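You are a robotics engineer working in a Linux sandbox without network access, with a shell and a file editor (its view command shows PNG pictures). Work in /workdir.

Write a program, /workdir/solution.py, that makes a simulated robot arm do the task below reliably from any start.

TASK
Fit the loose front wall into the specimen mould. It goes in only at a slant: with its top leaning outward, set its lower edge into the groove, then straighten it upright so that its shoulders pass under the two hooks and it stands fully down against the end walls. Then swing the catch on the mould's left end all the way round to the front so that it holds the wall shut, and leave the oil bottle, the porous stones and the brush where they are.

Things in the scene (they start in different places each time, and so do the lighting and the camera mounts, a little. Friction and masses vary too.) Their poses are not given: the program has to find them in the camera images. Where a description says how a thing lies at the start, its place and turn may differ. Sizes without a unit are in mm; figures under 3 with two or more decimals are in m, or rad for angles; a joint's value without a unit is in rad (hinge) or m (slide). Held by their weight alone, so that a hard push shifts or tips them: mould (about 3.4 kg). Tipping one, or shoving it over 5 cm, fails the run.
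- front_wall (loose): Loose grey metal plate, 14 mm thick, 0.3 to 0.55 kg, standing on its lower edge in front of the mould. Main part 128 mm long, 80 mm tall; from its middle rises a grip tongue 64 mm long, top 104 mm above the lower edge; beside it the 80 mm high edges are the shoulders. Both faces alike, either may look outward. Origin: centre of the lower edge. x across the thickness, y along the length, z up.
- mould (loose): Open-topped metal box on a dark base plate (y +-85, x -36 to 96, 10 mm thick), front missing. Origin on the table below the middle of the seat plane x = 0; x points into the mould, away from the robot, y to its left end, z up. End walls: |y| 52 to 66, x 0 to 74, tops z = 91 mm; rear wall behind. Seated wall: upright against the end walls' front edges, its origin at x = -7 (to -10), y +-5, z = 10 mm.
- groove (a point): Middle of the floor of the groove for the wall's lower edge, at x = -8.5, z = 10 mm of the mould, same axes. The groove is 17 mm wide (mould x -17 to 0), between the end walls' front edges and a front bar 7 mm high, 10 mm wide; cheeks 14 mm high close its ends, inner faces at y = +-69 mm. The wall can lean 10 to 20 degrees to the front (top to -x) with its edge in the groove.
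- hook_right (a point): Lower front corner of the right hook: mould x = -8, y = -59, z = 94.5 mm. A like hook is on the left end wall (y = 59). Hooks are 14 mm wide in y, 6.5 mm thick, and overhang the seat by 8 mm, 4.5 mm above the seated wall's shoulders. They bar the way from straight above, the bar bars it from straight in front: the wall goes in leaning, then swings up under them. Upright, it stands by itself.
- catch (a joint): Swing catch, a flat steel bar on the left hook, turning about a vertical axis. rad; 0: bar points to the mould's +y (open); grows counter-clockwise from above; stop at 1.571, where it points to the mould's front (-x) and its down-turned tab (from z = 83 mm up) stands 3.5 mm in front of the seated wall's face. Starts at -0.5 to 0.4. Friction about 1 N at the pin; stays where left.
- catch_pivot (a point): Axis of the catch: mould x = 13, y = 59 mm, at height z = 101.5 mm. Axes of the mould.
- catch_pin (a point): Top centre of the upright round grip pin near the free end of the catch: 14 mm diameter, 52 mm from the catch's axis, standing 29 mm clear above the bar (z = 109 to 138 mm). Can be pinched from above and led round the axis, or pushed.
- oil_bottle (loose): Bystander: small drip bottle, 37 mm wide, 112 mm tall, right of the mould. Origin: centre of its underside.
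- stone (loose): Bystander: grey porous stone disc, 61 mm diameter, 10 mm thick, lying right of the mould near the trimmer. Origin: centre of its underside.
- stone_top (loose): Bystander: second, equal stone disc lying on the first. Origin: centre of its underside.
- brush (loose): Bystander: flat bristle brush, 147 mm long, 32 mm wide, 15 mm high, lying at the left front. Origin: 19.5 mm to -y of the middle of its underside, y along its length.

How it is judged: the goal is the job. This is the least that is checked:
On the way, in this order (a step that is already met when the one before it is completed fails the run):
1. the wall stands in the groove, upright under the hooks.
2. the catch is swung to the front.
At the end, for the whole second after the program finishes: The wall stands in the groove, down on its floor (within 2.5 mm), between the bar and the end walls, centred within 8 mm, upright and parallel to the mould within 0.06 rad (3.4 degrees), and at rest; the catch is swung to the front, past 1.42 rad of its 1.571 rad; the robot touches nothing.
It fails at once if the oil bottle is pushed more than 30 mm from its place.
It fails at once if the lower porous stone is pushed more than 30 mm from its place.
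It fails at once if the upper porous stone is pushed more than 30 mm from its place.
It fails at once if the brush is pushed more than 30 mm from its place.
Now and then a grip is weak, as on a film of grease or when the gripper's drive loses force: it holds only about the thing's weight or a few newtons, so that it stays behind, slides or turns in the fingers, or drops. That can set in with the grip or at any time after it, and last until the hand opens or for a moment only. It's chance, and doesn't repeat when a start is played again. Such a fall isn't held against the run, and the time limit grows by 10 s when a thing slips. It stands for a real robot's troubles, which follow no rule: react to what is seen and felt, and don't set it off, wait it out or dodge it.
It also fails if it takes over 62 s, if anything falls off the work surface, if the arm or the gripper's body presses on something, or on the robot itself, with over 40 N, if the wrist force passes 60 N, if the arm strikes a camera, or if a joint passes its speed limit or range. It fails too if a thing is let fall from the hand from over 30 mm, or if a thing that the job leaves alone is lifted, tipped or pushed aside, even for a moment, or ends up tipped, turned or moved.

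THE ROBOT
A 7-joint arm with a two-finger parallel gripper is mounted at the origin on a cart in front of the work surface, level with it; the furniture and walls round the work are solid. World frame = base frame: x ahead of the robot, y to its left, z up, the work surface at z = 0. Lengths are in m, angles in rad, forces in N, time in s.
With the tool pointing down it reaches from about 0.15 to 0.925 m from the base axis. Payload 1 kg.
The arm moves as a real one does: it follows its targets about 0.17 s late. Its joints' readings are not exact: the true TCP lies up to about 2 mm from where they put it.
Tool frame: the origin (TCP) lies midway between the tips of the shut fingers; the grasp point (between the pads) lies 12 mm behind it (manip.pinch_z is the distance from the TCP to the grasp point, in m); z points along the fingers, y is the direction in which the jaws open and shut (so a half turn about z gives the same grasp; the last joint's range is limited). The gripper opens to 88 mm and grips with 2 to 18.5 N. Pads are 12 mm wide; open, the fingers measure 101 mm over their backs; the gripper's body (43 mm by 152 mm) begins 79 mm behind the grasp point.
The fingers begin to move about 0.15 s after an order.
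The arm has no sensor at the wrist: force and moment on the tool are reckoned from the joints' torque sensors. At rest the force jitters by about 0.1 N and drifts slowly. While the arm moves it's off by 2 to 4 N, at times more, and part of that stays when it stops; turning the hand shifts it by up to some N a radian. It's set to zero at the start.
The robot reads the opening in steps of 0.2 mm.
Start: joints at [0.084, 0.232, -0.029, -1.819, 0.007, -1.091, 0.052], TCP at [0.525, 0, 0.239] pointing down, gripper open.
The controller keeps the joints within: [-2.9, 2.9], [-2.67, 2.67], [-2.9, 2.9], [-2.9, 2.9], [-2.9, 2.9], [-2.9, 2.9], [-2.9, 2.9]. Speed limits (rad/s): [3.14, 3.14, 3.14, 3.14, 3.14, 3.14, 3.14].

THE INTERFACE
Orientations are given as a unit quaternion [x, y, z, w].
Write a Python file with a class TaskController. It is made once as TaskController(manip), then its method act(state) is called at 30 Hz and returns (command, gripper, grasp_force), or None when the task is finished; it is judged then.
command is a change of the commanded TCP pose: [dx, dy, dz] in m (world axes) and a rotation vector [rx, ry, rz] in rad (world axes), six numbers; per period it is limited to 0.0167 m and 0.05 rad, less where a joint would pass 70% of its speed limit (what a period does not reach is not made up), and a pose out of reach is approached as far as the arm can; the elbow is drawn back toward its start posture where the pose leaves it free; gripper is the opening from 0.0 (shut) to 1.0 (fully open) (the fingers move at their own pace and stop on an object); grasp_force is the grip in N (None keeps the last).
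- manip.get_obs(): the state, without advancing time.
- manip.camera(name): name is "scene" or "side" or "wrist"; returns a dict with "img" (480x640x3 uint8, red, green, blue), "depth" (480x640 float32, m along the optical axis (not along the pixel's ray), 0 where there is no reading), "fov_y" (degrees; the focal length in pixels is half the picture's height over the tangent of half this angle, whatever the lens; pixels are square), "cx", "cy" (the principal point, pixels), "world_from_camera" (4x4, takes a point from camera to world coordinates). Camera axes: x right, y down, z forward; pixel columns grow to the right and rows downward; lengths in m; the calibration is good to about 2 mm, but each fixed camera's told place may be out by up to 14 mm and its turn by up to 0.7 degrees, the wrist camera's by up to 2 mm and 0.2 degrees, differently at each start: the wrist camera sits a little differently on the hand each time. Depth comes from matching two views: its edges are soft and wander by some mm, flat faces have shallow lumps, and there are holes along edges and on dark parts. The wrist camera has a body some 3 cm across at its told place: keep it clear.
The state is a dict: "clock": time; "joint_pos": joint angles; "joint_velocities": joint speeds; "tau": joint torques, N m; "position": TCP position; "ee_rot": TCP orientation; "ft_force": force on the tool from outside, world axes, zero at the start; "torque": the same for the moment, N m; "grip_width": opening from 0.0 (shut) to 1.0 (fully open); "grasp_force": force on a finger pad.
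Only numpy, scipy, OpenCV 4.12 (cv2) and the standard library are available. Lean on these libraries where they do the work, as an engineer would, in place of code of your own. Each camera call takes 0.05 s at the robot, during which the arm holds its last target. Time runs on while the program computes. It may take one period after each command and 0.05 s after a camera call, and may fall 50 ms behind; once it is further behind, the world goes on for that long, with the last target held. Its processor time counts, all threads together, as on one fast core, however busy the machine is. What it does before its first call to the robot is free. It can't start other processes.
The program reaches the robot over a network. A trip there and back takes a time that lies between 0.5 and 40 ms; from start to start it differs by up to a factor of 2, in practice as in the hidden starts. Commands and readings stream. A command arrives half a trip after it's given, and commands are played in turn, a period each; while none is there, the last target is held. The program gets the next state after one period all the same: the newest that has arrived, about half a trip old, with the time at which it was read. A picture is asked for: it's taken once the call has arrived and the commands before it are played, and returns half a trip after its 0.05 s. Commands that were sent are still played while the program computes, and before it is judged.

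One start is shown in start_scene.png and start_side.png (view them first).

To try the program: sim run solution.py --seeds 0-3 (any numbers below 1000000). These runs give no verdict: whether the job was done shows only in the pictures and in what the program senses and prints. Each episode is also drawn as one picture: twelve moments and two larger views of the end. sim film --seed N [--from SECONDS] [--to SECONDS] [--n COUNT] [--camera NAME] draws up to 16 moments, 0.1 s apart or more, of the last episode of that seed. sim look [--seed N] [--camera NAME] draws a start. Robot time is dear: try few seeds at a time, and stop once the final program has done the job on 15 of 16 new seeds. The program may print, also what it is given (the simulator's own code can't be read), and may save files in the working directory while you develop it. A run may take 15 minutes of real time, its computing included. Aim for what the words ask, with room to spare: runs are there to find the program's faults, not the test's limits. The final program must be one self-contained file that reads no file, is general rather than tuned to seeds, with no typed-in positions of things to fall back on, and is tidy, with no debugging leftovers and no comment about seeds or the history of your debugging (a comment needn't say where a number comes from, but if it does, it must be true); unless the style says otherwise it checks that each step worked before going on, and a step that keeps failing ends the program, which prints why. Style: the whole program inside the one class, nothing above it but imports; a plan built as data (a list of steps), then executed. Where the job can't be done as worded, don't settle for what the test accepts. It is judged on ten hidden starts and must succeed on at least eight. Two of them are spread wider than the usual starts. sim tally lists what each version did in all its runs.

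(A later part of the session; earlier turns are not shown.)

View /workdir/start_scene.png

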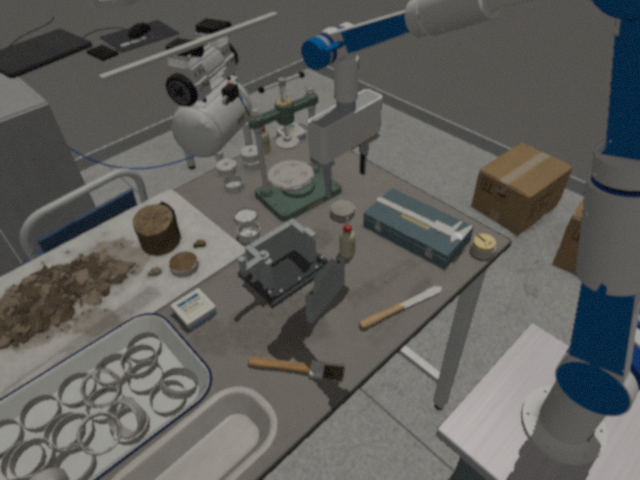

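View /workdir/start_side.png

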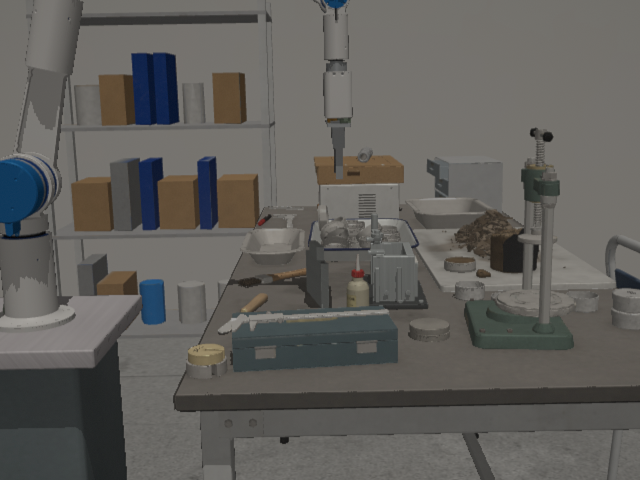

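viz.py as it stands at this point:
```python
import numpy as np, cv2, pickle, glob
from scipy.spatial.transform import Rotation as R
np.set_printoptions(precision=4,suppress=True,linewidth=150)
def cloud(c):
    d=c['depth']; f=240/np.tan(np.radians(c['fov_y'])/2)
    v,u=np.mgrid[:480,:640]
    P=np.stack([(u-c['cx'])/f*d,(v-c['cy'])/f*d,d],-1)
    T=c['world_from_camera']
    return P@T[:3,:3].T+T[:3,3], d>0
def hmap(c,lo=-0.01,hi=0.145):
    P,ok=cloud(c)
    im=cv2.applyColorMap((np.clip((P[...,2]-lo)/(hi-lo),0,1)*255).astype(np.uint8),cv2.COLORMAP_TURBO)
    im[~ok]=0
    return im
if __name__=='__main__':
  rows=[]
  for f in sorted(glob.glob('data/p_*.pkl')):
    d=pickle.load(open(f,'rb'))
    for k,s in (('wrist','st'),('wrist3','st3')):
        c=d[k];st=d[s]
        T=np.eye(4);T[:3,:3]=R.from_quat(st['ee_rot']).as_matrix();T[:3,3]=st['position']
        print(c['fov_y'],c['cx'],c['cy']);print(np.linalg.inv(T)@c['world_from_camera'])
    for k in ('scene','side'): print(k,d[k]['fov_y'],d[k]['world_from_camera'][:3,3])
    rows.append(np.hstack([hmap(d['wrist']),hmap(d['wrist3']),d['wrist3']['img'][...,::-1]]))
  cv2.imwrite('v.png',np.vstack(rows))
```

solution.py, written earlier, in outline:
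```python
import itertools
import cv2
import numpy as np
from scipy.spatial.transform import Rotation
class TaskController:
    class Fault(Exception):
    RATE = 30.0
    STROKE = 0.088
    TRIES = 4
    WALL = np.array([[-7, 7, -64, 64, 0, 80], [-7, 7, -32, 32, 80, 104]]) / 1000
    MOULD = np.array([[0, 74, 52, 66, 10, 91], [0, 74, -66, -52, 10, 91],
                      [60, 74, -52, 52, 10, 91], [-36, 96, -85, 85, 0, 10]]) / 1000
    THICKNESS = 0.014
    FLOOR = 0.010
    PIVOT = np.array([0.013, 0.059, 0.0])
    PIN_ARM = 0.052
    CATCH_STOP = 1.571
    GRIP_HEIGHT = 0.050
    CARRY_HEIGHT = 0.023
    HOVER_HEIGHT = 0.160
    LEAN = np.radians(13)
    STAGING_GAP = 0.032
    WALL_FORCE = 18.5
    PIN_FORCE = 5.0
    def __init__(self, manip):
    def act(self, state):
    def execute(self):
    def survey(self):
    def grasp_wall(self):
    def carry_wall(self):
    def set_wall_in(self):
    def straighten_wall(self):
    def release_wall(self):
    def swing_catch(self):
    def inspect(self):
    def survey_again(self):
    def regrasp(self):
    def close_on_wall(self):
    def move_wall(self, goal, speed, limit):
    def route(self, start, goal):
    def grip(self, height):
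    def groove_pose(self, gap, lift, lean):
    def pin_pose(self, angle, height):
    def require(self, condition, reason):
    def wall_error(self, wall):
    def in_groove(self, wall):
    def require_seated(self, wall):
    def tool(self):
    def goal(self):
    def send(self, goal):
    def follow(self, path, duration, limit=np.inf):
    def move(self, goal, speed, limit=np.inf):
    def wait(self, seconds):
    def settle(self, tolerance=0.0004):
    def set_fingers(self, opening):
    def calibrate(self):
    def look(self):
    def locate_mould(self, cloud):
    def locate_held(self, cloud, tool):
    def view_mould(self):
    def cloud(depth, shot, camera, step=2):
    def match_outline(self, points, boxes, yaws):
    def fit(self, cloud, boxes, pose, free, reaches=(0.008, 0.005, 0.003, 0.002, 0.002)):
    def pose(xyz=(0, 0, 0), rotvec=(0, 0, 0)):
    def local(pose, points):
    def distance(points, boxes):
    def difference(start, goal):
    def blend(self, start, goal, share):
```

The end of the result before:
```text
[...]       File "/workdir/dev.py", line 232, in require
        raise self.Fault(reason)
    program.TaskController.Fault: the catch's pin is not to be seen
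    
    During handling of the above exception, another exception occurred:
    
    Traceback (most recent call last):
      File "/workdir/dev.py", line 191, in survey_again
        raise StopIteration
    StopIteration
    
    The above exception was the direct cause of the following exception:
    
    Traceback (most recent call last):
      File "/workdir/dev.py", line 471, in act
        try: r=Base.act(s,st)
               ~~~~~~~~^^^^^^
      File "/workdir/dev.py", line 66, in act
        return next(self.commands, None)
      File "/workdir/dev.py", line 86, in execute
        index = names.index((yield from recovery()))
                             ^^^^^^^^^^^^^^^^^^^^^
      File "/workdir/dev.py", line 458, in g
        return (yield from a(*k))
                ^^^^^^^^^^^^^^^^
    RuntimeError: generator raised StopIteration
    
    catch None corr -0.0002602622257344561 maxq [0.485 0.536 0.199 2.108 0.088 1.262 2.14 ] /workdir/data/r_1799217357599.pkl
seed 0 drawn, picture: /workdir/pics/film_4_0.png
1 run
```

```bash
cd /workdir; cat > an.py <<'E'
from viz import *
import sys
f=sys.argv[1] if len(sys.argv)>1 and sys.argv[1]!='-' else sorted(glob.glob('data/r_*.pkl'))[-1]
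d=pickle.load(open(f,'rb'))
a,b,n=(float(sys.argv[2]),float(sys.argv[3]),int(sys.argv[4])) if len(sys.argv)>2 else (0,0,1)
for l in d['log'][::n]:
    st=l['st']
    if a<=st['clock']<=b:
        M=l['mould'];Rm=M[:3,:3]
        print('%.2f %-10s'%(st['clock'],l['cur']),'p',((st['position']-M[:3,3])@Rm*1e3).round(1),'err',((st['position']-l['target'][:3,3])@Rm*1e3).round(1),'rerr',((R.from_quat(st['ee_rot'])*R.from_matrix(l['target'][:3,:3]).inv()).as_rotvec()@Rm*1e3).round(0),'F',(st['ft_force']@Rm).round(1),'M',(st['torque']@Rm).round(2),'w %.1f g %.1f'%(st['grip_width']*88,st['grasp_force']))
ims=[]
for t,c,s in d['shots'][-12:]:
    im=np.ascontiguousarray(s['img'][...,::-1]);cv2.putText(im,'%.1f %s'%(t,c),(5,25),0,.8,(0,255,255),2);ims.append(cv2.resize(im,(480,360)))
while len(ims)%4: ims.append(ims[0]*0)
if ims: cv2.imwrite('v.png',np.vstack([np.hstack(ims[i:i+4]) for i in range(0,len(ims),4)]))
E
python3 an.py - 2.5 15.5 3
```

View /workdir/v.png

```text
2.54 grasp      p [-97.3 -49.8 162.4] err [11.5  0.4 16.9] rerr [ -1.  -0. 140.] F [ 3.6 -2.6 -0.1] M [-0.43 -0.63 -0.16] w 30.1 g 0.0
2.64 grasp      p [-102.9  -49.2  154.1] err [ 8.3  0.7 12.2] rerr [ -1.  -0. 101.] F [ 4.8 -2.7 -0. ] M [-0.45 -0.84 -0.17] w 30.1 g 0.0
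2.74 grasp      p [-107.1  -48.9  147.9] err [4.9 1.  7.2] rerr [-1. -0. 59.] F [ 3.6 -3.2 -0.6] M [-0.56 -0.6  -0.17] w 30.1 g 0.0
2.84 grasp      p [-109.8  -48.6  143.9] err [2.2 1.2 3.3] rerr [-1.  0. 26.] F [ 3.8 -3.6 -0.3] M [-0.61 -0.64 -0.2 ] w 30.1 g 0.0
2.94 grasp      p [-110.9  -48.9  142.2] err [1.1 0.9 1.5] rerr [-1. -0. 10.] F [ 4.5 -3.   0.1] M [-0.51 -0.77 -0.17] w 30.1 g 0.0
3.04 grasp      p [-111.2  -49.5  141.6] err [0.8 0.3 0.9] rerr [-1. -1.  3.] F [ 4.5 -2.7 -0.2] M [-0.45 -0.78 -0.15] w 30.1 g 0.0
3.14 grasp      p [-111.3  -49.7  141.1] err [0.7 0.1 0.5] rerr [-1. -0.  1.] F [ 4.9 -3.  -0.4] M [-0.51 -0.82 -0.17] w 30.1 g 0.0
3.24 grasp      p [-111.5  -49.7  140.7] err [0.5 0.2 0.1] rerr [-2.  0.  0.] F [ 4.9 -3.  -0.2] M [-0.51 -0.83 -0.16] w 30.1 g 0.0
3.42 grasp      p [-115.8  -50.7  140.7] err [-0.8 -0.8  6.2] rerr [-2.  1.  3.] F [ 4.7 -3.  -0.2] M [-0.51 -0.78 -0.16] w 30.1 g 0.0
3.52 grasp      p [-115.3  -50.5  140.4] err [-2.9 -2.4 18.9] rerr [-1. -1.  8.] F [ 4.  -2.9  0.2] M [-0.48 -0.68 -0.16] w 30.1 g 0.0
3.62 grasp      p [-113.4  -49.5  135.3] err [-2.3 -2.3 20.3] rerr [ 0. -4.  8.] F [ 3.7 -3.9 -0.6] M [-0.66 -0.59 -0.21] w 30.1 g 0.0
3.72 grasp      p [-112.2  -48.3  124.7] err [-1.  -1.1 11.7] rerr [-1. -2.  4.] F [ 3.8 -3.3 -1. ] M [-0.57 -0.6  -0.19] w 30.1 g 0.0
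3.82 grasp      p [-111.6  -47.7  117.4] err [-0.4 -0.5 10.5] rerr [-2.  1.  2.] F [ 4.1 -3.8 -0.2] M [-0.64 -0.69 -0.2 ] w 30.1 g 0.0
3.92 grasp      p [-110.7  -47.3  113.4] err [ 0.5 -0.1 15.7] rerr [-1. -0.  1.] F [ 3.5 -3.3  0. ] M [-0.57 -0.58 -0.18] w 30.1 g 0.0
4.02 grasp      p [-110.3  -47.1  107.8] err [ 0.9  0.1 21.2] rerr [-1. -2. -0.] F [ 2.9 -2.5  0.5] M [-0.43 -0.53 -0.14] w 30.1 g 0.0
4.12 grasp      p [-110.3  -47.    99. ] err [ 0.8  0.2 24.2] rerr [-1. -1. -1.] F [ 4.  -3.2  0.2] M [-0.54 -0.67 -0.16] w 30.1 g 0.0
4.22 grasp      p [-110.5  -47.1   88.2] err [ 0.6  0.1 24.1] rerr [-1. -1. -0.] F [ 4.3 -2.5  0.1] M [-0.42 -0.73 -0.15] w 30.1 g 0.0
4.32 grasp      p [-110.7  -47.2   76.8] err [ 0.5  0.  20.9] rerr [-1.  0. -0.] F [ 3.7 -3.  -1. ] M [-0.51 -0.58 -0.17] w 30.1 g 0.0
4.42 grasp      p [-110.8  -47.2   66.2] err [ 0.3 -0.  15.2] rerr [-2.  1. -0.] F [ 3.1 -3.1 -1.1] M [-0.54 -0.48 -0.17] w 30.1 g 0.0
4.52 grasp      p [-110.9  -47.3   57.9] err [ 0.2 -0.1  7.8] rerr [-2.  1. -0.] F [ 3.7 -3.7  0.3] M [-0.63 -0.66 -0.19] w 30.1 g 0.0
4.62 grasp      p [-110.9  -47.3   52.9] err [ 0.2 -0.1  2.8] rerr [-2.  1. -0.] F [ 3.1 -3.5  0.2] M [-0.59 -0.55 -0.19] w 30.1 g 0.0
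4.72 grasp      p [-110.8  -47.2   51.1] err [0.4 0.1 1. ] rerr [-1.  0. -0.] F [ 3.2 -3.4  0.4] M [-0.58 -0.56 -0.17] w 30.1 g 0.0
4.82 grasp      p [-110.5  -47.    50.8] err [0.6 0.2 0.7] rerr [-1. -1.  0.] F [ 3.2 -3.5  0.1] M [-0.59 -0.55 -0.18] w 30.1 g 0.0
4.92 grasp      p [-110.5  -47.    50.7] err [0.6 0.2 0.6] rerr [-1. -1.  0.] F [ 3.2 -3.4  0.1] M [-0.59 -0.55 -0.19] w 30.1 g 0.0
5.02 grasp      p [-110.6  -47.1   50.5] err [0.6 0.1 0.4] rerr [-1. -0.  0.] F [ 3.  -3.5 -0. ] M [-0.59 -0.51 -0.19] w 28.7 g 0.0
5.12 grasp      p [-111.1  -47.3   50.3] err [ 0.  -0.1  0.2] rerr [-2.  1.  0.] F [ 4.5 -2.7  0.5] M [-0.71 -0.02 -0.17] w 14.2 g 14.5
5.22 grasp      p [-110.6  -47.1   50.2] err [0.6 0.1 0.1] rerr [-1. -1.  0.] F [ 3.1 -3.8  1.2] M [-0.64 -0.51 -0.21] w 13.9 g 18.5
5.32 carry      p [-110.6  -47.1   50.2] err [ 0.6  0.1 -0. ] rerr [-1. -0.  0.] F [ 3.  -3.6  2.9] M [-0.62 -0.49 -0.21] w 13.9 g 18.5
5.49 carry      p [-110.5  -47.1   50.2] err [ 0.6  0.1 -1.7] rerr [-1. -0.  0.] F [ 3.1 -3.7  2.1] M [-0.63 -0.49 -0.21] w 13.9 g 18.5
5.59 carry      p [-110.7  -47.2   50.2] err [ 0.3  0.  -5.1] rerr [-1.  0.  0.] F [ 3.5 -3.8 -3.7] M [-0.63 -0.6  -0.2 ] w 13.9 g 18.5
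5.69 carry      p [-112.4  -47.7   50.9] err [-1.5 -0.6 -9.1] rerr [-3.  5.  0.] F [ 3.1 -4.2 -5.6] M [-0.69 -0.51 -0.22] w 13.9 g 18.5
5.79 carry      p [-113.   -48.1   53.8] err [ -2.2  -1.  -11. ] rerr [-3.  5. -0.] F [ 3.7 -3.4 -5.8] M [-0.56 -0.57 -0.16] w 13.9 g 18.5
5.89 carry      p [-112.5  -48.    58.6] err [ -1.8  -0.9 -10.5] rerr [-2.  4. -0.] F [ 4.  -3.3 -5.9] M [-0.54 -0.64 -0.17] w 13.9 g 18.5
5.99 carry      p [-111.2  -47.5   63.9] err [-0.6 -0.4 -8.1] rerr [-1.  1. -0.] F [ 3.8 -3.1 -5.4] M [-0.53 -0.59 -0.15] w 13.9 g 18.5
6.09 carry      p [-110.5  -47.4   68.4] err [ 0.1 -0.3 -4.6] rerr [-1.  0. -0.] F [ 3.6 -2.6 -6.5] M [-0.42 -0.49 -0.13] w 13.9 g 18.5
6.19 carry      p [-110.2  -47.4   71.5] err [-0.2 -0.7 -1.5] rerr [-1. -0.  3.] F [ 4.  -2.9 -6. ] M [-0.48 -0.59 -0.16] w 13.9 g 18.5
6.29 carry      p [-110.1  -47.1   72.9] err [-2.  -1.6 -0.2] rerr [-1. -0. 11.] F [ 4.1 -3.  -6.2] M [-0.49 -0.6  -0.16] w 13.9 g 18.5
6.39 carry      p [-109.6  -46.5   73.4] err [-4.4 -3.   0.4] rerr [-1. -0. 23.] F [ 4.1 -3.2 -6.1] M [-0.53 -0.62 -0.18] w 13.9 g 18.5
6.49 carry      p [-107.5  -45.5   74.3] err [-6.2 -4.5  1.2] rerr [-0. -2. 34.] F [ 3.4 -3.2 -5.2] M [-0.53 -0.54 -0.17] w 13.9 g 18.5
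6.59 carry      p [-104.5  -43.7   74.2] err [-8.1 -5.9  1.1] rerr [-0. -2. 44.] F [ 3.2 -3.4 -5. ] M [-0.57 -0.52 -0.19] w 13.9 g 18.5
6.69 carry      p [-101.   -40.5   73.8] err [-10.2  -6.4   0.7] rerr [ 0. -1. 55.] F [ 3.2 -2.7 -5.3] M [-0.44 -0.5  -0.15] w 13.9 g 18.5
6.79 carry      p [-96.3 -37.4  73.5] err [-11.7  -7.4   0.5] rerr [-0. -0. 62.] F [ 2.3 -3.6 -5.3] M [-0.61 -0.35 -0.18] w 13.9 g 18.5
6.89 carry      p [-90.8 -34.1  73.5] err [-12.7  -8.4   0.4] rerr [-1. -0. 67.] F [ 2.7 -3.2 -4.8] M [-0.51 -0.44 -0.14] w 13.9 g 18.5
6.99 carry      p [-84.8 -30.3  73.4] err [-13.3  -8.9   0.4] rerr [-1. -0. 70.] F [ 2.7 -4.  -5.4] M [-0.65 -0.4  -0.19] w 13.9 g 18.5
7.09 carry      p [-78.4 -26.   73.4] err [-13.4  -8.9   0.3] rerr [-1.  0. 70.] F [ 2.5 -3.8 -5.1] M [-0.63 -0.41 -0.17] w 13.9 g 18.5
7.19 carry      p [-71.9 -21.6  73.3] err [-13.1  -8.6   0.3] rerr [-1.  0. 69.] F [ 3.4 -3.5 -5.2] M [-0.58 -0.54 -0.15] w 13.9 g 18.5
7.29 carry      p [-65.5 -17.4  73.3] err [-12.2  -8.    0.3] rerr [-1.  0. 65.] F [ 3.6 -4.8 -5.6] M [-0.8  -0.57 -0.21] w 13.9 g 18.5
7.39 carry      p [-59.3 -13.3  73.3] err [-11.   -7.1   0.2] rerr [-1.  0. 59.] F [ 3.7 -4.8 -5.2] M [-0.79 -0.6  -0.2 ] w 13.9 g 18.5
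7.49 carry      p [-53.6  -9.6  73.2] err [-9.2 -6.   0.2] rerr [-1. -0. 50.] F [ 4.  -4.5 -5.1] M [-0.74 -0.65 -0.18] w 13.9 g 18.5
7.59 carry      p [-48.7  -6.5  73.3] err [-7.3 -4.9  0.2] rerr [-1.  0. 40.] F [ 4.  -4.  -5.4] M [-0.64 -0.64 -0.15] w 13.9 g 18.5
7.69 carry      p [-44.7  -3.9  73.3] err [-5.1 -3.5  0.3] rerr [-1.  0. 29.] F [ 4.  -3.9 -5.3] M [-0.67 -0.64 -0.15] w 13.9 g 18.5
7.79 carry      p [-41.5  -2.2  73.4] err [-2.5 -2.2  0.3] rerr [-1. -0. 16.] F [ 4.  -3.6 -5.6] M [-0.59 -0.63 -0.13] w 13.9 g 18.5
7.89 carry      p [-39.6  -1.3  73.5] err [-0.3 -1.3  0.4] rerr [-2.  7.  5.] F [ 4.1 -4.2 -5.1] M [-0.68 -0.66 -0.15] w 13.9 g 18.5
7.99 carry      p [-39.   -0.7  73.5] err [ 1.3 -0.7  0.3] rerr [-2. 26.  1.] F [ 3.9 -4.7 -5.1] M [-0.76 -0.64 -0.16] w 13.9 g 18.5
8.09 carry      p [-37.6  -0.1  73.1] err [ 4.2 -0.1 -0.2] rerr [-2. 47. -1.] F [ 4.6 -4.1 -4.9] M [-0.69 -0.73 -0.14] w 13.9 g 18.5
8.19 carry      p [-39.    0.7  72.8] err [ 4.6  0.8 -0.7] rerr [-1. 67.  0.] F [ 4.5 -4.5 -4.9] M [-0.75 -0.7  -0.18] w 13.9 g 18.5
8.29 carry      p [-41.1   0.8  72.9] err [ 4.4  0.8 -0.6] rerr [-1. 80.  0.] F [ 3.8 -5.1 -4.1] M [-0.85 -0.61 -0.25] w 13.9 g 18.5
8.39 carry      p [-42.9   0.7  73.1] err [ 4.5  0.7 -0.4] rerr [-2. 82. -0.] F [ 3.6 -5.1 -4.1] M [-0.82 -0.52 -0.27] w 13.9 g 18.5
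8.49 carry      p [-44.9   0.6  73.2] err [ 3.9  0.6 -0.3] rerr [-2. 75. -0.] F [ 4.4 -4.8 -4.2] M [-0.78 -0.59 -0.27] w 13.9 g 18.5
8.59 carry      p [-47.    0.6  73.1] err [ 2.7  0.6 -0.2] rerr [-2. 60.  0.] F [ 4.1 -4.6 -4.6] M [-0.73 -0.47 -0.28] w 13.9 g 18.5
8.69 carry      p [-48.8   0.6  73.1] err [ 1.3  0.6 -0.3] rerr [-2. 37.  0.] F [ 3.8 -4.9 -4.3] M [-0.76 -0.42 -0.34] w 13.9 g 18.5
8.79 set in     p [-49.9   0.6  73. ] err [ 0.1  0.6 -0.3] rerr [-2. 17.  1.] F [ 4.2 -4.7 -4.3] M [-0.73 -0.43 -0.33] w 13.9 g 18.5
8.89 set in     p [-50.1   0.5  73.3] err [ 0.   0.5 -0.1] rerr [-2.  6.  1.] F [ 4.  -4.4 -4.2] M [-0.68 -0.39 -0.31] w 13.9 g 18.5
9.07 set in     p [-50.4   0.7  73.6] err [0.1 0.4 0.3] rerr [-1.  1. -0.] F [ 3.6 -5.2 -4.2] M [-0.79 -0.33 -0.39] w 13.9 g 18.5
9.17 set in     p [-50.3   0.6  73.7] err [-1.3  0.2  0.4] rerr [-1.  0. -0.] F [ 3.6 -5.  -4.2] M [-0.78 -0.32 -0.37] w 13.9 g 18.5
9.27 set in     p [-50.1   0.2  73.7] err [-3.3 -0.2  0.4] rerr [-2.  0. -0.] F [ 3.4 -4.8 -3.7] M [-0.74 -0.33 -0.36] w 13.9 g 18.5
9.37 set in     p [-49.3  -0.8  73.8] err [-5.5 -1.1  0.5] rerr [-2. -0. -2.] F [ 3.7 -4.6 -4.2] M [-0.69 -0.35 -0.34] w 13.9 g 18.5
9.47 set in     p [-46.9  -0.2  74.4] err [-6.6 -0.5  1.1] rerr [-1. -1. -1.] F [ 3.3 -5.2 -4.3] M [-0.78 -0.27 -0.4 ] w 13.9 g 18.5
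9.57 set in     p [-43.6   0.2  74.4] err [-7.2 -0.   1.1] rerr [-0. -1. -1.] F [ 3.1 -5.2 -4.3] M [-0.79 -0.23 -0.4 ] w 13.9 g 18.5
9.67 set in     p [-40.1   0.3  74.1] err [-7.7  0.   0.7] rerr [-1. -1. -1.] F [ 2.8 -6.  -3.8] M [-0.93 -0.25 -0.46] w 13.9 g 18.5
9.77 set in     p [-36.3   0.2  73.9] err [-7.7 -0.   0.5] rerr [-1. -0. -1.] F [ 2.9 -5.9 -4. ] M [-0.91 -0.24 -0.47] w 13.9 g 18.5
9.87 set in     p [-32.4   0.2  73.8] err [-7.2 -0.   0.4] rerr [-1. -0. -1.] F [ 3.3 -5.4 -3.8] M [-0.84 -0.32 -0.42] w 13.9 g 18.5
9.97 set in     p [-28.7   0.2  73.7] err [-6.2 -0.   0.4] rerr [-1.  0. -1.] F [ 3.1 -6.2 -3.2] M [-0.97 -0.35 -0.49] w 13.9 g 18.5
10.07 set in     p [-25.3   0.1  73.7] err [-4.8  0.   0.3] rerr [-1.  0. -0.] F [ 3.  -5.4 -3.6] M [-0.83 -0.27 -0.42] w 13.9 g 18.5
10.17 set in     p [-22.5   0.1  73.7] err [-3.2  0.   0.3] rerr [-1.  0. -0.] F [ 3.5 -4.6 -3.5] M [-0.71 -0.39 -0.35] w 13.9 g 18.5
10.27 set in     p [-20.4   0.1  73.7] err [-1.3  0.   0.3] rerr [-1.  0. -0.] F [ 3.6 -5.3 -3.8] M [-0.82 -0.35 -0.42] w 13.9 g 18.5
10.37 set in     p [-19.2   0.1  73.7] err [-0.1  0.   0.3] rerr [-1.  0. -0.] F [ 3.4 -5.3 -3.5] M [-0.82 -0.37 -0.4 ] w 13.9 g 18.5
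10.47 set in     p [-18.8   0.1  73.7] err [0.3 0.  0.3] rerr [-1.  0.  0.] F [ 3.5 -4.9 -3.7] M [-0.76 -0.36 -0.37] w 13.9 g 18.5
10.57 set in     p [-18.7   0.2  73.7] err [0.4 0.  0.3] rerr [-1.  0.  0.] F [ 3.3 -5.  -3.7] M [-0.77 -0.32 -0.38] w 13.9 g 18.5
10.67 set in     p [-18.7   0.2  73.6] err [0.4 0.1 0.3] rerr [-1.  0.  0.] F [ 3.4 -5.  -3.5] M [-0.78 -0.32 -0.39] w 13.9 g 18.5
10.77 set in     p [-18.6   0.2  73.6] err [0.5 0.1 0.7] rerr [-1.  1.  0.] F [ 3.1 -4.9 -3.4] M [-0.76 -0.3  -0.39] w 13.9 g 18.5
10.87 set in     p [-18.6   0.3  73.5] err [0.5 0.1 1.7] rerr [-1.  1. -0.] F [ 3.  -4.9 -3.3] M [-0.77 -0.27 -0.4 ] w 13.9 g 18.5
10.97 set in     p [-18.5   0.3  73.5] err [0.6 0.2 3.1] rerr [-1.  0. -0.] F [ 2.7 -5.  -3.4] M [-0.78 -0.21 -0.41] w 13.9 g 18.5
11.07 set in     p [-18.3   0.5  72.8] err [0.8 0.4 4.3] rerr [-1. -0. -1.] F [ 2.1 -5.  -3.3] M [-0.79 -0.04 -0.45] w 13.9 g 18.5
11.17 set in     p [-18.4   0.6  71.2] err [0.7 0.4 4.6] rerr [-1. -0. -0.] F [ 2.1 -5.2 -3.8] M [-0.82 -0.04 -0.46] w 13.9 g 18.5
11.27 set in     p [-18.4   0.4  69.3] err [0.7 0.3 4.7] rerr [-1. -0. -0.] F [ 1.8 -5.3 -3.7] M [-0.83  0.   -0.48] w 13.9 g 18.5
11.37 set in     p [-18.4   0.3  67.3] err [0.7 0.2 4.4] rerr [-1. -0. -0.] F [ 1.7 -5.3 -3.8] M [-0.83  0.01 -0.48] w 13.9 g 18.5
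11.47 set in     p [-18.4   0.2  65.4] err [0.7 0.1 3.8] rerr [-1. -0. -0.] F [ 2.  -5.1 -4.2] M [-0.79 -0.03 -0.44] w 13.9 g 18.5
11.57 set in     p [-18.4   0.2  63.7] err [0.7 0.1 3. ] rerr [-1. -0. -0.] F [ 2.4 -4.6 -4.1] M [-0.72 -0.09 -0.4 ] w 13.9 g 18.5
11.67 set in     p [-18.5   0.2  62.3] err [0.6 0.1 1.9] rerr [-1.  0. -0.] F [ 2.4 -4.7 -3.8] M [-0.73 -0.11 -0.4 ] w 13.9 g 18.5
11.77 set in     p [-18.5   0.2  61.4] err [0.6 0.1 1. ] rerr [-1.  0. -0.] F [ 2.8 -4.8 -3.8] M [-0.74 -0.19 -0.4 ] w 13.9 g 18.5
11.87 set in     p [-18.5   0.2  61. ] err [0.6 0.1 0.6] rerr [-1. -0. -0.] F [ 2.9 -4.7 -3.9] M [-0.72 -0.19 -0.39] w 13.9 g 18.5
11.97 set in     p [-18.5   0.2  60.9] err [0.6 0.1 0.5] rerr [-1. -0. -0.] F [ 3.2 -4.6 -3.9] M [-0.72 -0.23 -0.38] w 13.9 g 18.5
12.07 set in     p [-18.5   0.2  60.8] err [0.6 0.1 0.4] rerr [-1. -0. -0.] F [ 3.3 -4.8 -4. ] M [-0.72 -0.23 -0.38] w 13.9 g 18.5
12.25 straighten p [-18.5   0.2  60.7] err [0.5 0.1 0.3] rerr [-1. -2. -0.] F [ 3.3 -4.6 -3.9] M [-0.72 -0.24 -0.38] w 13.9 g 18.5
12.35 straighten p [-18.5   0.2  60.7] err [0.1 0.1 0.3] rerr [ -1. -10.  -0.] F [ 3.2 -4.6 -3.8] M [-0.71 -0.23 -0.37] w 13.9 g 18.5
12.45 straighten p [-19.   -0.3  60.4] err [-1.1 -0.4 -0.1] rerr [ -2. -18.   0.] F [ 3.7 -4.6 -4.2] M [-0.68 -0.34 -0.34] w 13.9 g 18.5
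12.55 straighten p [-18.8  -0.3  60.5] err [-1.7 -0.5 -0. ] rerr [ -2. -27.  -0.] F [ 4.2 -4.4 -4.1] M [-0.67 -0.44 -0.3 ] w 13.9 g 18.5
12.65 straighten p [-17.9  -0.1  60.6] err [-1.8 -0.2  0.1] rerr [ -2. -35.  -0.] F [ 4.  -4.2 -4.4] M [-0.64 -0.39 -0.29] w 13.9 g 18.5
12.75 straighten p [-16.9   0.   60.7] err [-2.  -0.1  0.2] rerr [ -2. -42.  -0.] F [ 3.4 -4.  -4.1] M [-0.62 -0.34 -0.27] w 13.9 g 18.5
12.85 straighten p [-15.9   0.   60.7] err [-2.2 -0.1  0.1] rerr [ -2. -46.  -0.] F [ 3.5 -4.1 -4.1] M [-0.64 -0.37 -0.29] w 13.9 g 18.5
12.95 straighten p [-14.8   0.   60.7] err [-2.4 -0.1  0.2] rerr [ -2. -49.  -1.] F [ 3.3 -5.1 -4.1] M [-0.81 -0.34 -0.34] w 13.9 g 18.5
13.05 straighten p [-13.7  -0.   60.7] err [-2.5 -0.2  0.2] rerr [ -2. -49.  -1.] F [ 3.2 -4.9 -4. ] M [-0.79 -0.33 -0.35] w 13.9 g 18.5
13.15 straighten p [-12.5  -0.   60.6] err [-2.4 -0.2  0.2] rerr [ -2. -47.  -1.] F [ 2.7 -4.6 -3.9] M [-0.72 -0.25 -0.3 ] w 13.9 g 18.5
13.25 straighten p [-11.3   0.   60.6] err [-2.3 -0.1  0.2] rerr [ -2. -43.  -1.] F [ 1.6 -5.1 -4. ] M [-0.82 -0.06 -0.34] w 13.9 g 18.5
13.35 straighten p [-10.2   0.   60.5] err [-2.  -0.1  0.3] rerr [ -2. -38.  -1.] F [ 0.6 -5.5 -3.2] M [-0.9   0.1  -0.36] w 13.9 g 18.5
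13.45 straighten p [-9.2  0.1 60.5] err [-1.7 -0.1  0.3] rerr [ -2. -30.  -1.] F [-0.7 -4.8 -2.9] M [-0.8   0.31 -0.32] w 13.9 g 18.5
13.55 straighten p [-8.4  0.1 60.4] err [-1.2 -0.   0.3] rerr [ -2. -21.  -0.] F [-0.8 -4.5 -2.9] M [-0.76  0.37 -0.3 ] w 13.9 g 18.5
13.65 straighten p [-7.7  0.1 60.3] err [-0.7 -0.   0.2] rerr [ -2. -12.  -0.] F [-0.7 -5.5 -3. ] M [-0.93  0.38 -0.33] w 13.9 g 18.5
13.75 straighten p [-7.3  0.2 60.3] err [-0.3 -0.   0.2] rerr [-2. -4. -0.] F [-0.5 -5.2 -2.6] M [-0.87  0.35 -0.29] w 13.9 g 18.5
13.85 straighten p [-7.3  0.2 60.3] err [-0.3 -0.   0.2] rerr [-2.  0. -0.] F [-1.5 -5.2 -2. ] M [-0.89  0.41 -0.3 ] w 13.9 g 18.5
13.95 straighten p [-7.3  0.2 60.3] err [-0.3  0.   0.2] rerr [-2.  1.  0.] F [-2.  -5.2 -2.1] M [-0.88  0.44 -0.3 ] w 13.9 g 18.5
14.05 straighten p [-7.3  0.2 60.3] err [-0.3  0.   0.2] rerr [-1.  2.  0.] F [-2.4 -5.3 -2. ] M [-0.9   0.48 -0.29] w 13.9 g 18.5
14.15 straighten p [-7.3  0.2 60.3] err [-0.3  0.   0.2] rerr [-1.  2. -0.] F [-2.4 -5.3 -1.7] M [-0.92  0.49 -0.29] w 13.9 g 18.5
14.25 straighten p [-7.3  0.2 60.3] err [-0.3  0.   0.2] rerr [-1.  2.  0.] F [-2.7 -5.4 -1.1] M [-0.91  0.53 -0.3 ] w 13.9 g 18.5
14.43 release    p [-7.4  0.2 60.3] err [-0.4  0.   0.2] rerr [-1.  2.  0.] F [-2.9 -5.6 -0.5] M [-0.94  0.59 -0.3 ] w 13.9 g 18.5
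14.53 release    p [-7.3  0.2 60.3] err [-0.3  0.   0.2] rerr [-1.  2.  0.] F [-3.  -5.5 -0. ] M [-0.95  0.59 -0.31] w 13.9 g 18.5
14.63 release    p [-3.5  0.9 61.7] err [3.5 0.8 1.6] rerr [ 1. -6.  1.] F [ 3.6 -5.  -1.1] M [-0.85 -0.52 -0.2 ] w 23.3 g 0.0
14.73 release    p [-2.5  1.  62.3] err [4.5 0.8 2.2] rerr [ 1. -7.  0.] F [ 3.3 -4.7 -1.3] M [-0.77 -0.5  -0.19] w 27.5 g 0.0
14.83 release    p [-2.9  0.9 62.2] err [4.1 0.7 2. ] rerr [ 1. -6. -0.] F [ 3.7 -4.8 -1. ] M [-0.8  -0.57 -0.19] w 28.0 g 0.0
14.93 release    p [-4.2  0.7 61.5] err [ 2.8  0.6 -0.8] rerr [ 0. -4.  0.] F [ 4.1 -4.7 -1.1] M [-0.78 -0.65 -0.17] w 28.0 g 0.0
15.03 release    p [-5.3  0.5 61. ] err [ 1.7  0.3 -7.5] rerr [-1. -1.  0.] F [ 4.  -4.7 -0.8] M [-0.78 -0.64 -0.18] w 28.0 g 0.0
15.13 release    p [-6.4  0.1 62.5] err [  0.6  -0.  -15.9] rerr [-2.  1.  0.] F [ 3.3 -4.9 -0.8] M [-0.84 -0.53 -0.19] w 28.0 g 0.0
15.23 release    p [-7.8 -0.5 67.7] err [ -0.8  -0.6 -23.2] rerr [-3.  3.  0.] F [ 3.8 -5.1 -0.8] M [-0.84 -0.64 -0.18] w 28.0 g 0.0
15.33 release    p [-7.4 -0.3 77.3] err [ -0.4  -0.4 -27.8] rerr [-3.  2.  0.] F [ 3.6 -4.8 -1. ] M [-0.81 -0.57 -0.17] w 28.0 g 0.0
15.43 release    p [-6.8 -0.  89.9] err [  0.2  -0.1 -29.9] rerr [-2.  1.  0.] F [ 3.7 -5.4 -1.7] M [-0.9  -0.57 -0.21] w 28.0 g 0.0
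```

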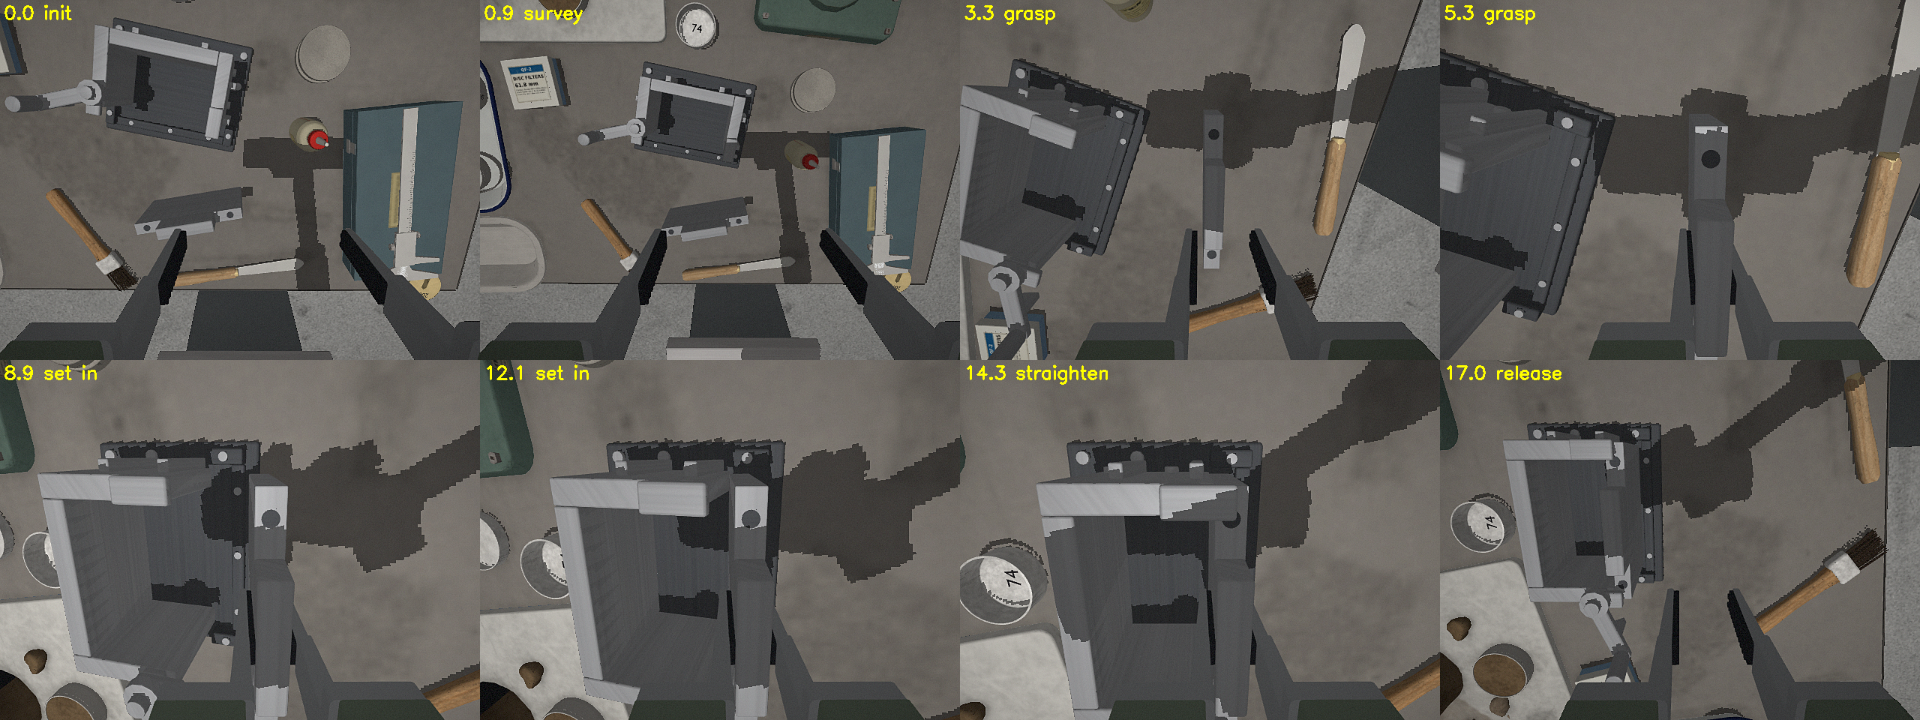

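```bash
cd /workdir; cat > ov.py <<'E'
from viz import *
import sys, itertools
from solution import TaskController as C
c=C(None)
def draw(im,s,cam,boxes,T,k=2,col=(0,255,0)):
    f=240/np.tan(np.radians(s['fov_y'])/2)
    for b in boxes:
        V=np.array(list(itertools.product(b[0:2],b[2:4],b[4:6])))
        Q=c.local(cam,V@T[:3,:3].T+T[:3,3]);uv=np.c_[Q[:,0]/Q[:,2]*f+s['cx'],Q[:,1]/Q[:,2]*f+s['cy']]
        uv=((uv+.5)*k-.5)*16
        for i in range(8):
            for j in (1,2,4):
                if not i&j and (i|j)&1: cv2.line(im,tuple(uv[i].astype(int)),tuple(uv[i|j].astype(int)),col,1,cv2.LINE_AA,4)
if __name__=='__main__':
    d=pickle.load(open(sorted(glob.glob('data/r_*.pkl'))[0],'rb'))
    ims=[];res=[]
    for i in (0,1,2,4):
        t,n,s=d['shots'][i];cam=s['world_from_camera'];cl=c.cloud(s['depth'],s,cam)
        M,su=c.fit(cl,c.MOULD,d['log'][-1]['mould'],'xyzabc');print(t,M[:3,3]*1e3,R.from_matrix(M[:3,:3]).as_rotvec(),cam[:3,3])
        W,su=c.fit(cl,c.WALL,c.pose([.458,.074,0],[0,0,.165]),'xyzc');print('   ',W[:3,3]*1e3)
        im=cv2.resize(s['img'][...,::-1],None,fx=2,fy=2,interpolation=cv2.INTER_CUBIC);im=cv2.convertScaleAbs(im,alpha=1.4)
        draw(im,s,cam,c.MOULD,M);draw(im,s,cam,c.WALL,W);ims.append(im[:800,:960])
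        res.append(hmap(s,-.004,.006))
    cv2.imwrite('v.png',np.vstack([np.hstack(ims[:2]),np.hstack(ims[2:])]))
    cv2.imwrite('v2.png',np.vstack([np.hstack(res[:2]),np.hstack(res[2:])]))
E
python3 ov.py
```

View /workdir/v.png

View /workdir/v2.png

```text
0.0 [577.5956  99.345    1.6979] [ 0.0045  0.0078 -0.203 ] [0.6011 0.0134 0.3857]
    [457.4704  74.2011   2.1101]
0.8667 [576.671  100.3632   1.6695] [ 0.0042  0.0063 -0.2043] [0.6407 0.0523 0.4558]
    [456.4869  76.7182   2.0727]
3.275 [580.8103 100.2743   1.2424] [ 0.0022  0.0007 -0.199 ] [0.4838 0.0006 0.2897]
    [462.5463  75.8558   1.2937]
8.925 [581.6297  99.7109   1.1914] [ 0.0007  0.0004 -0.199 ] [0.498  0.0399 0.2218]
    [458.  74.   0.]
```

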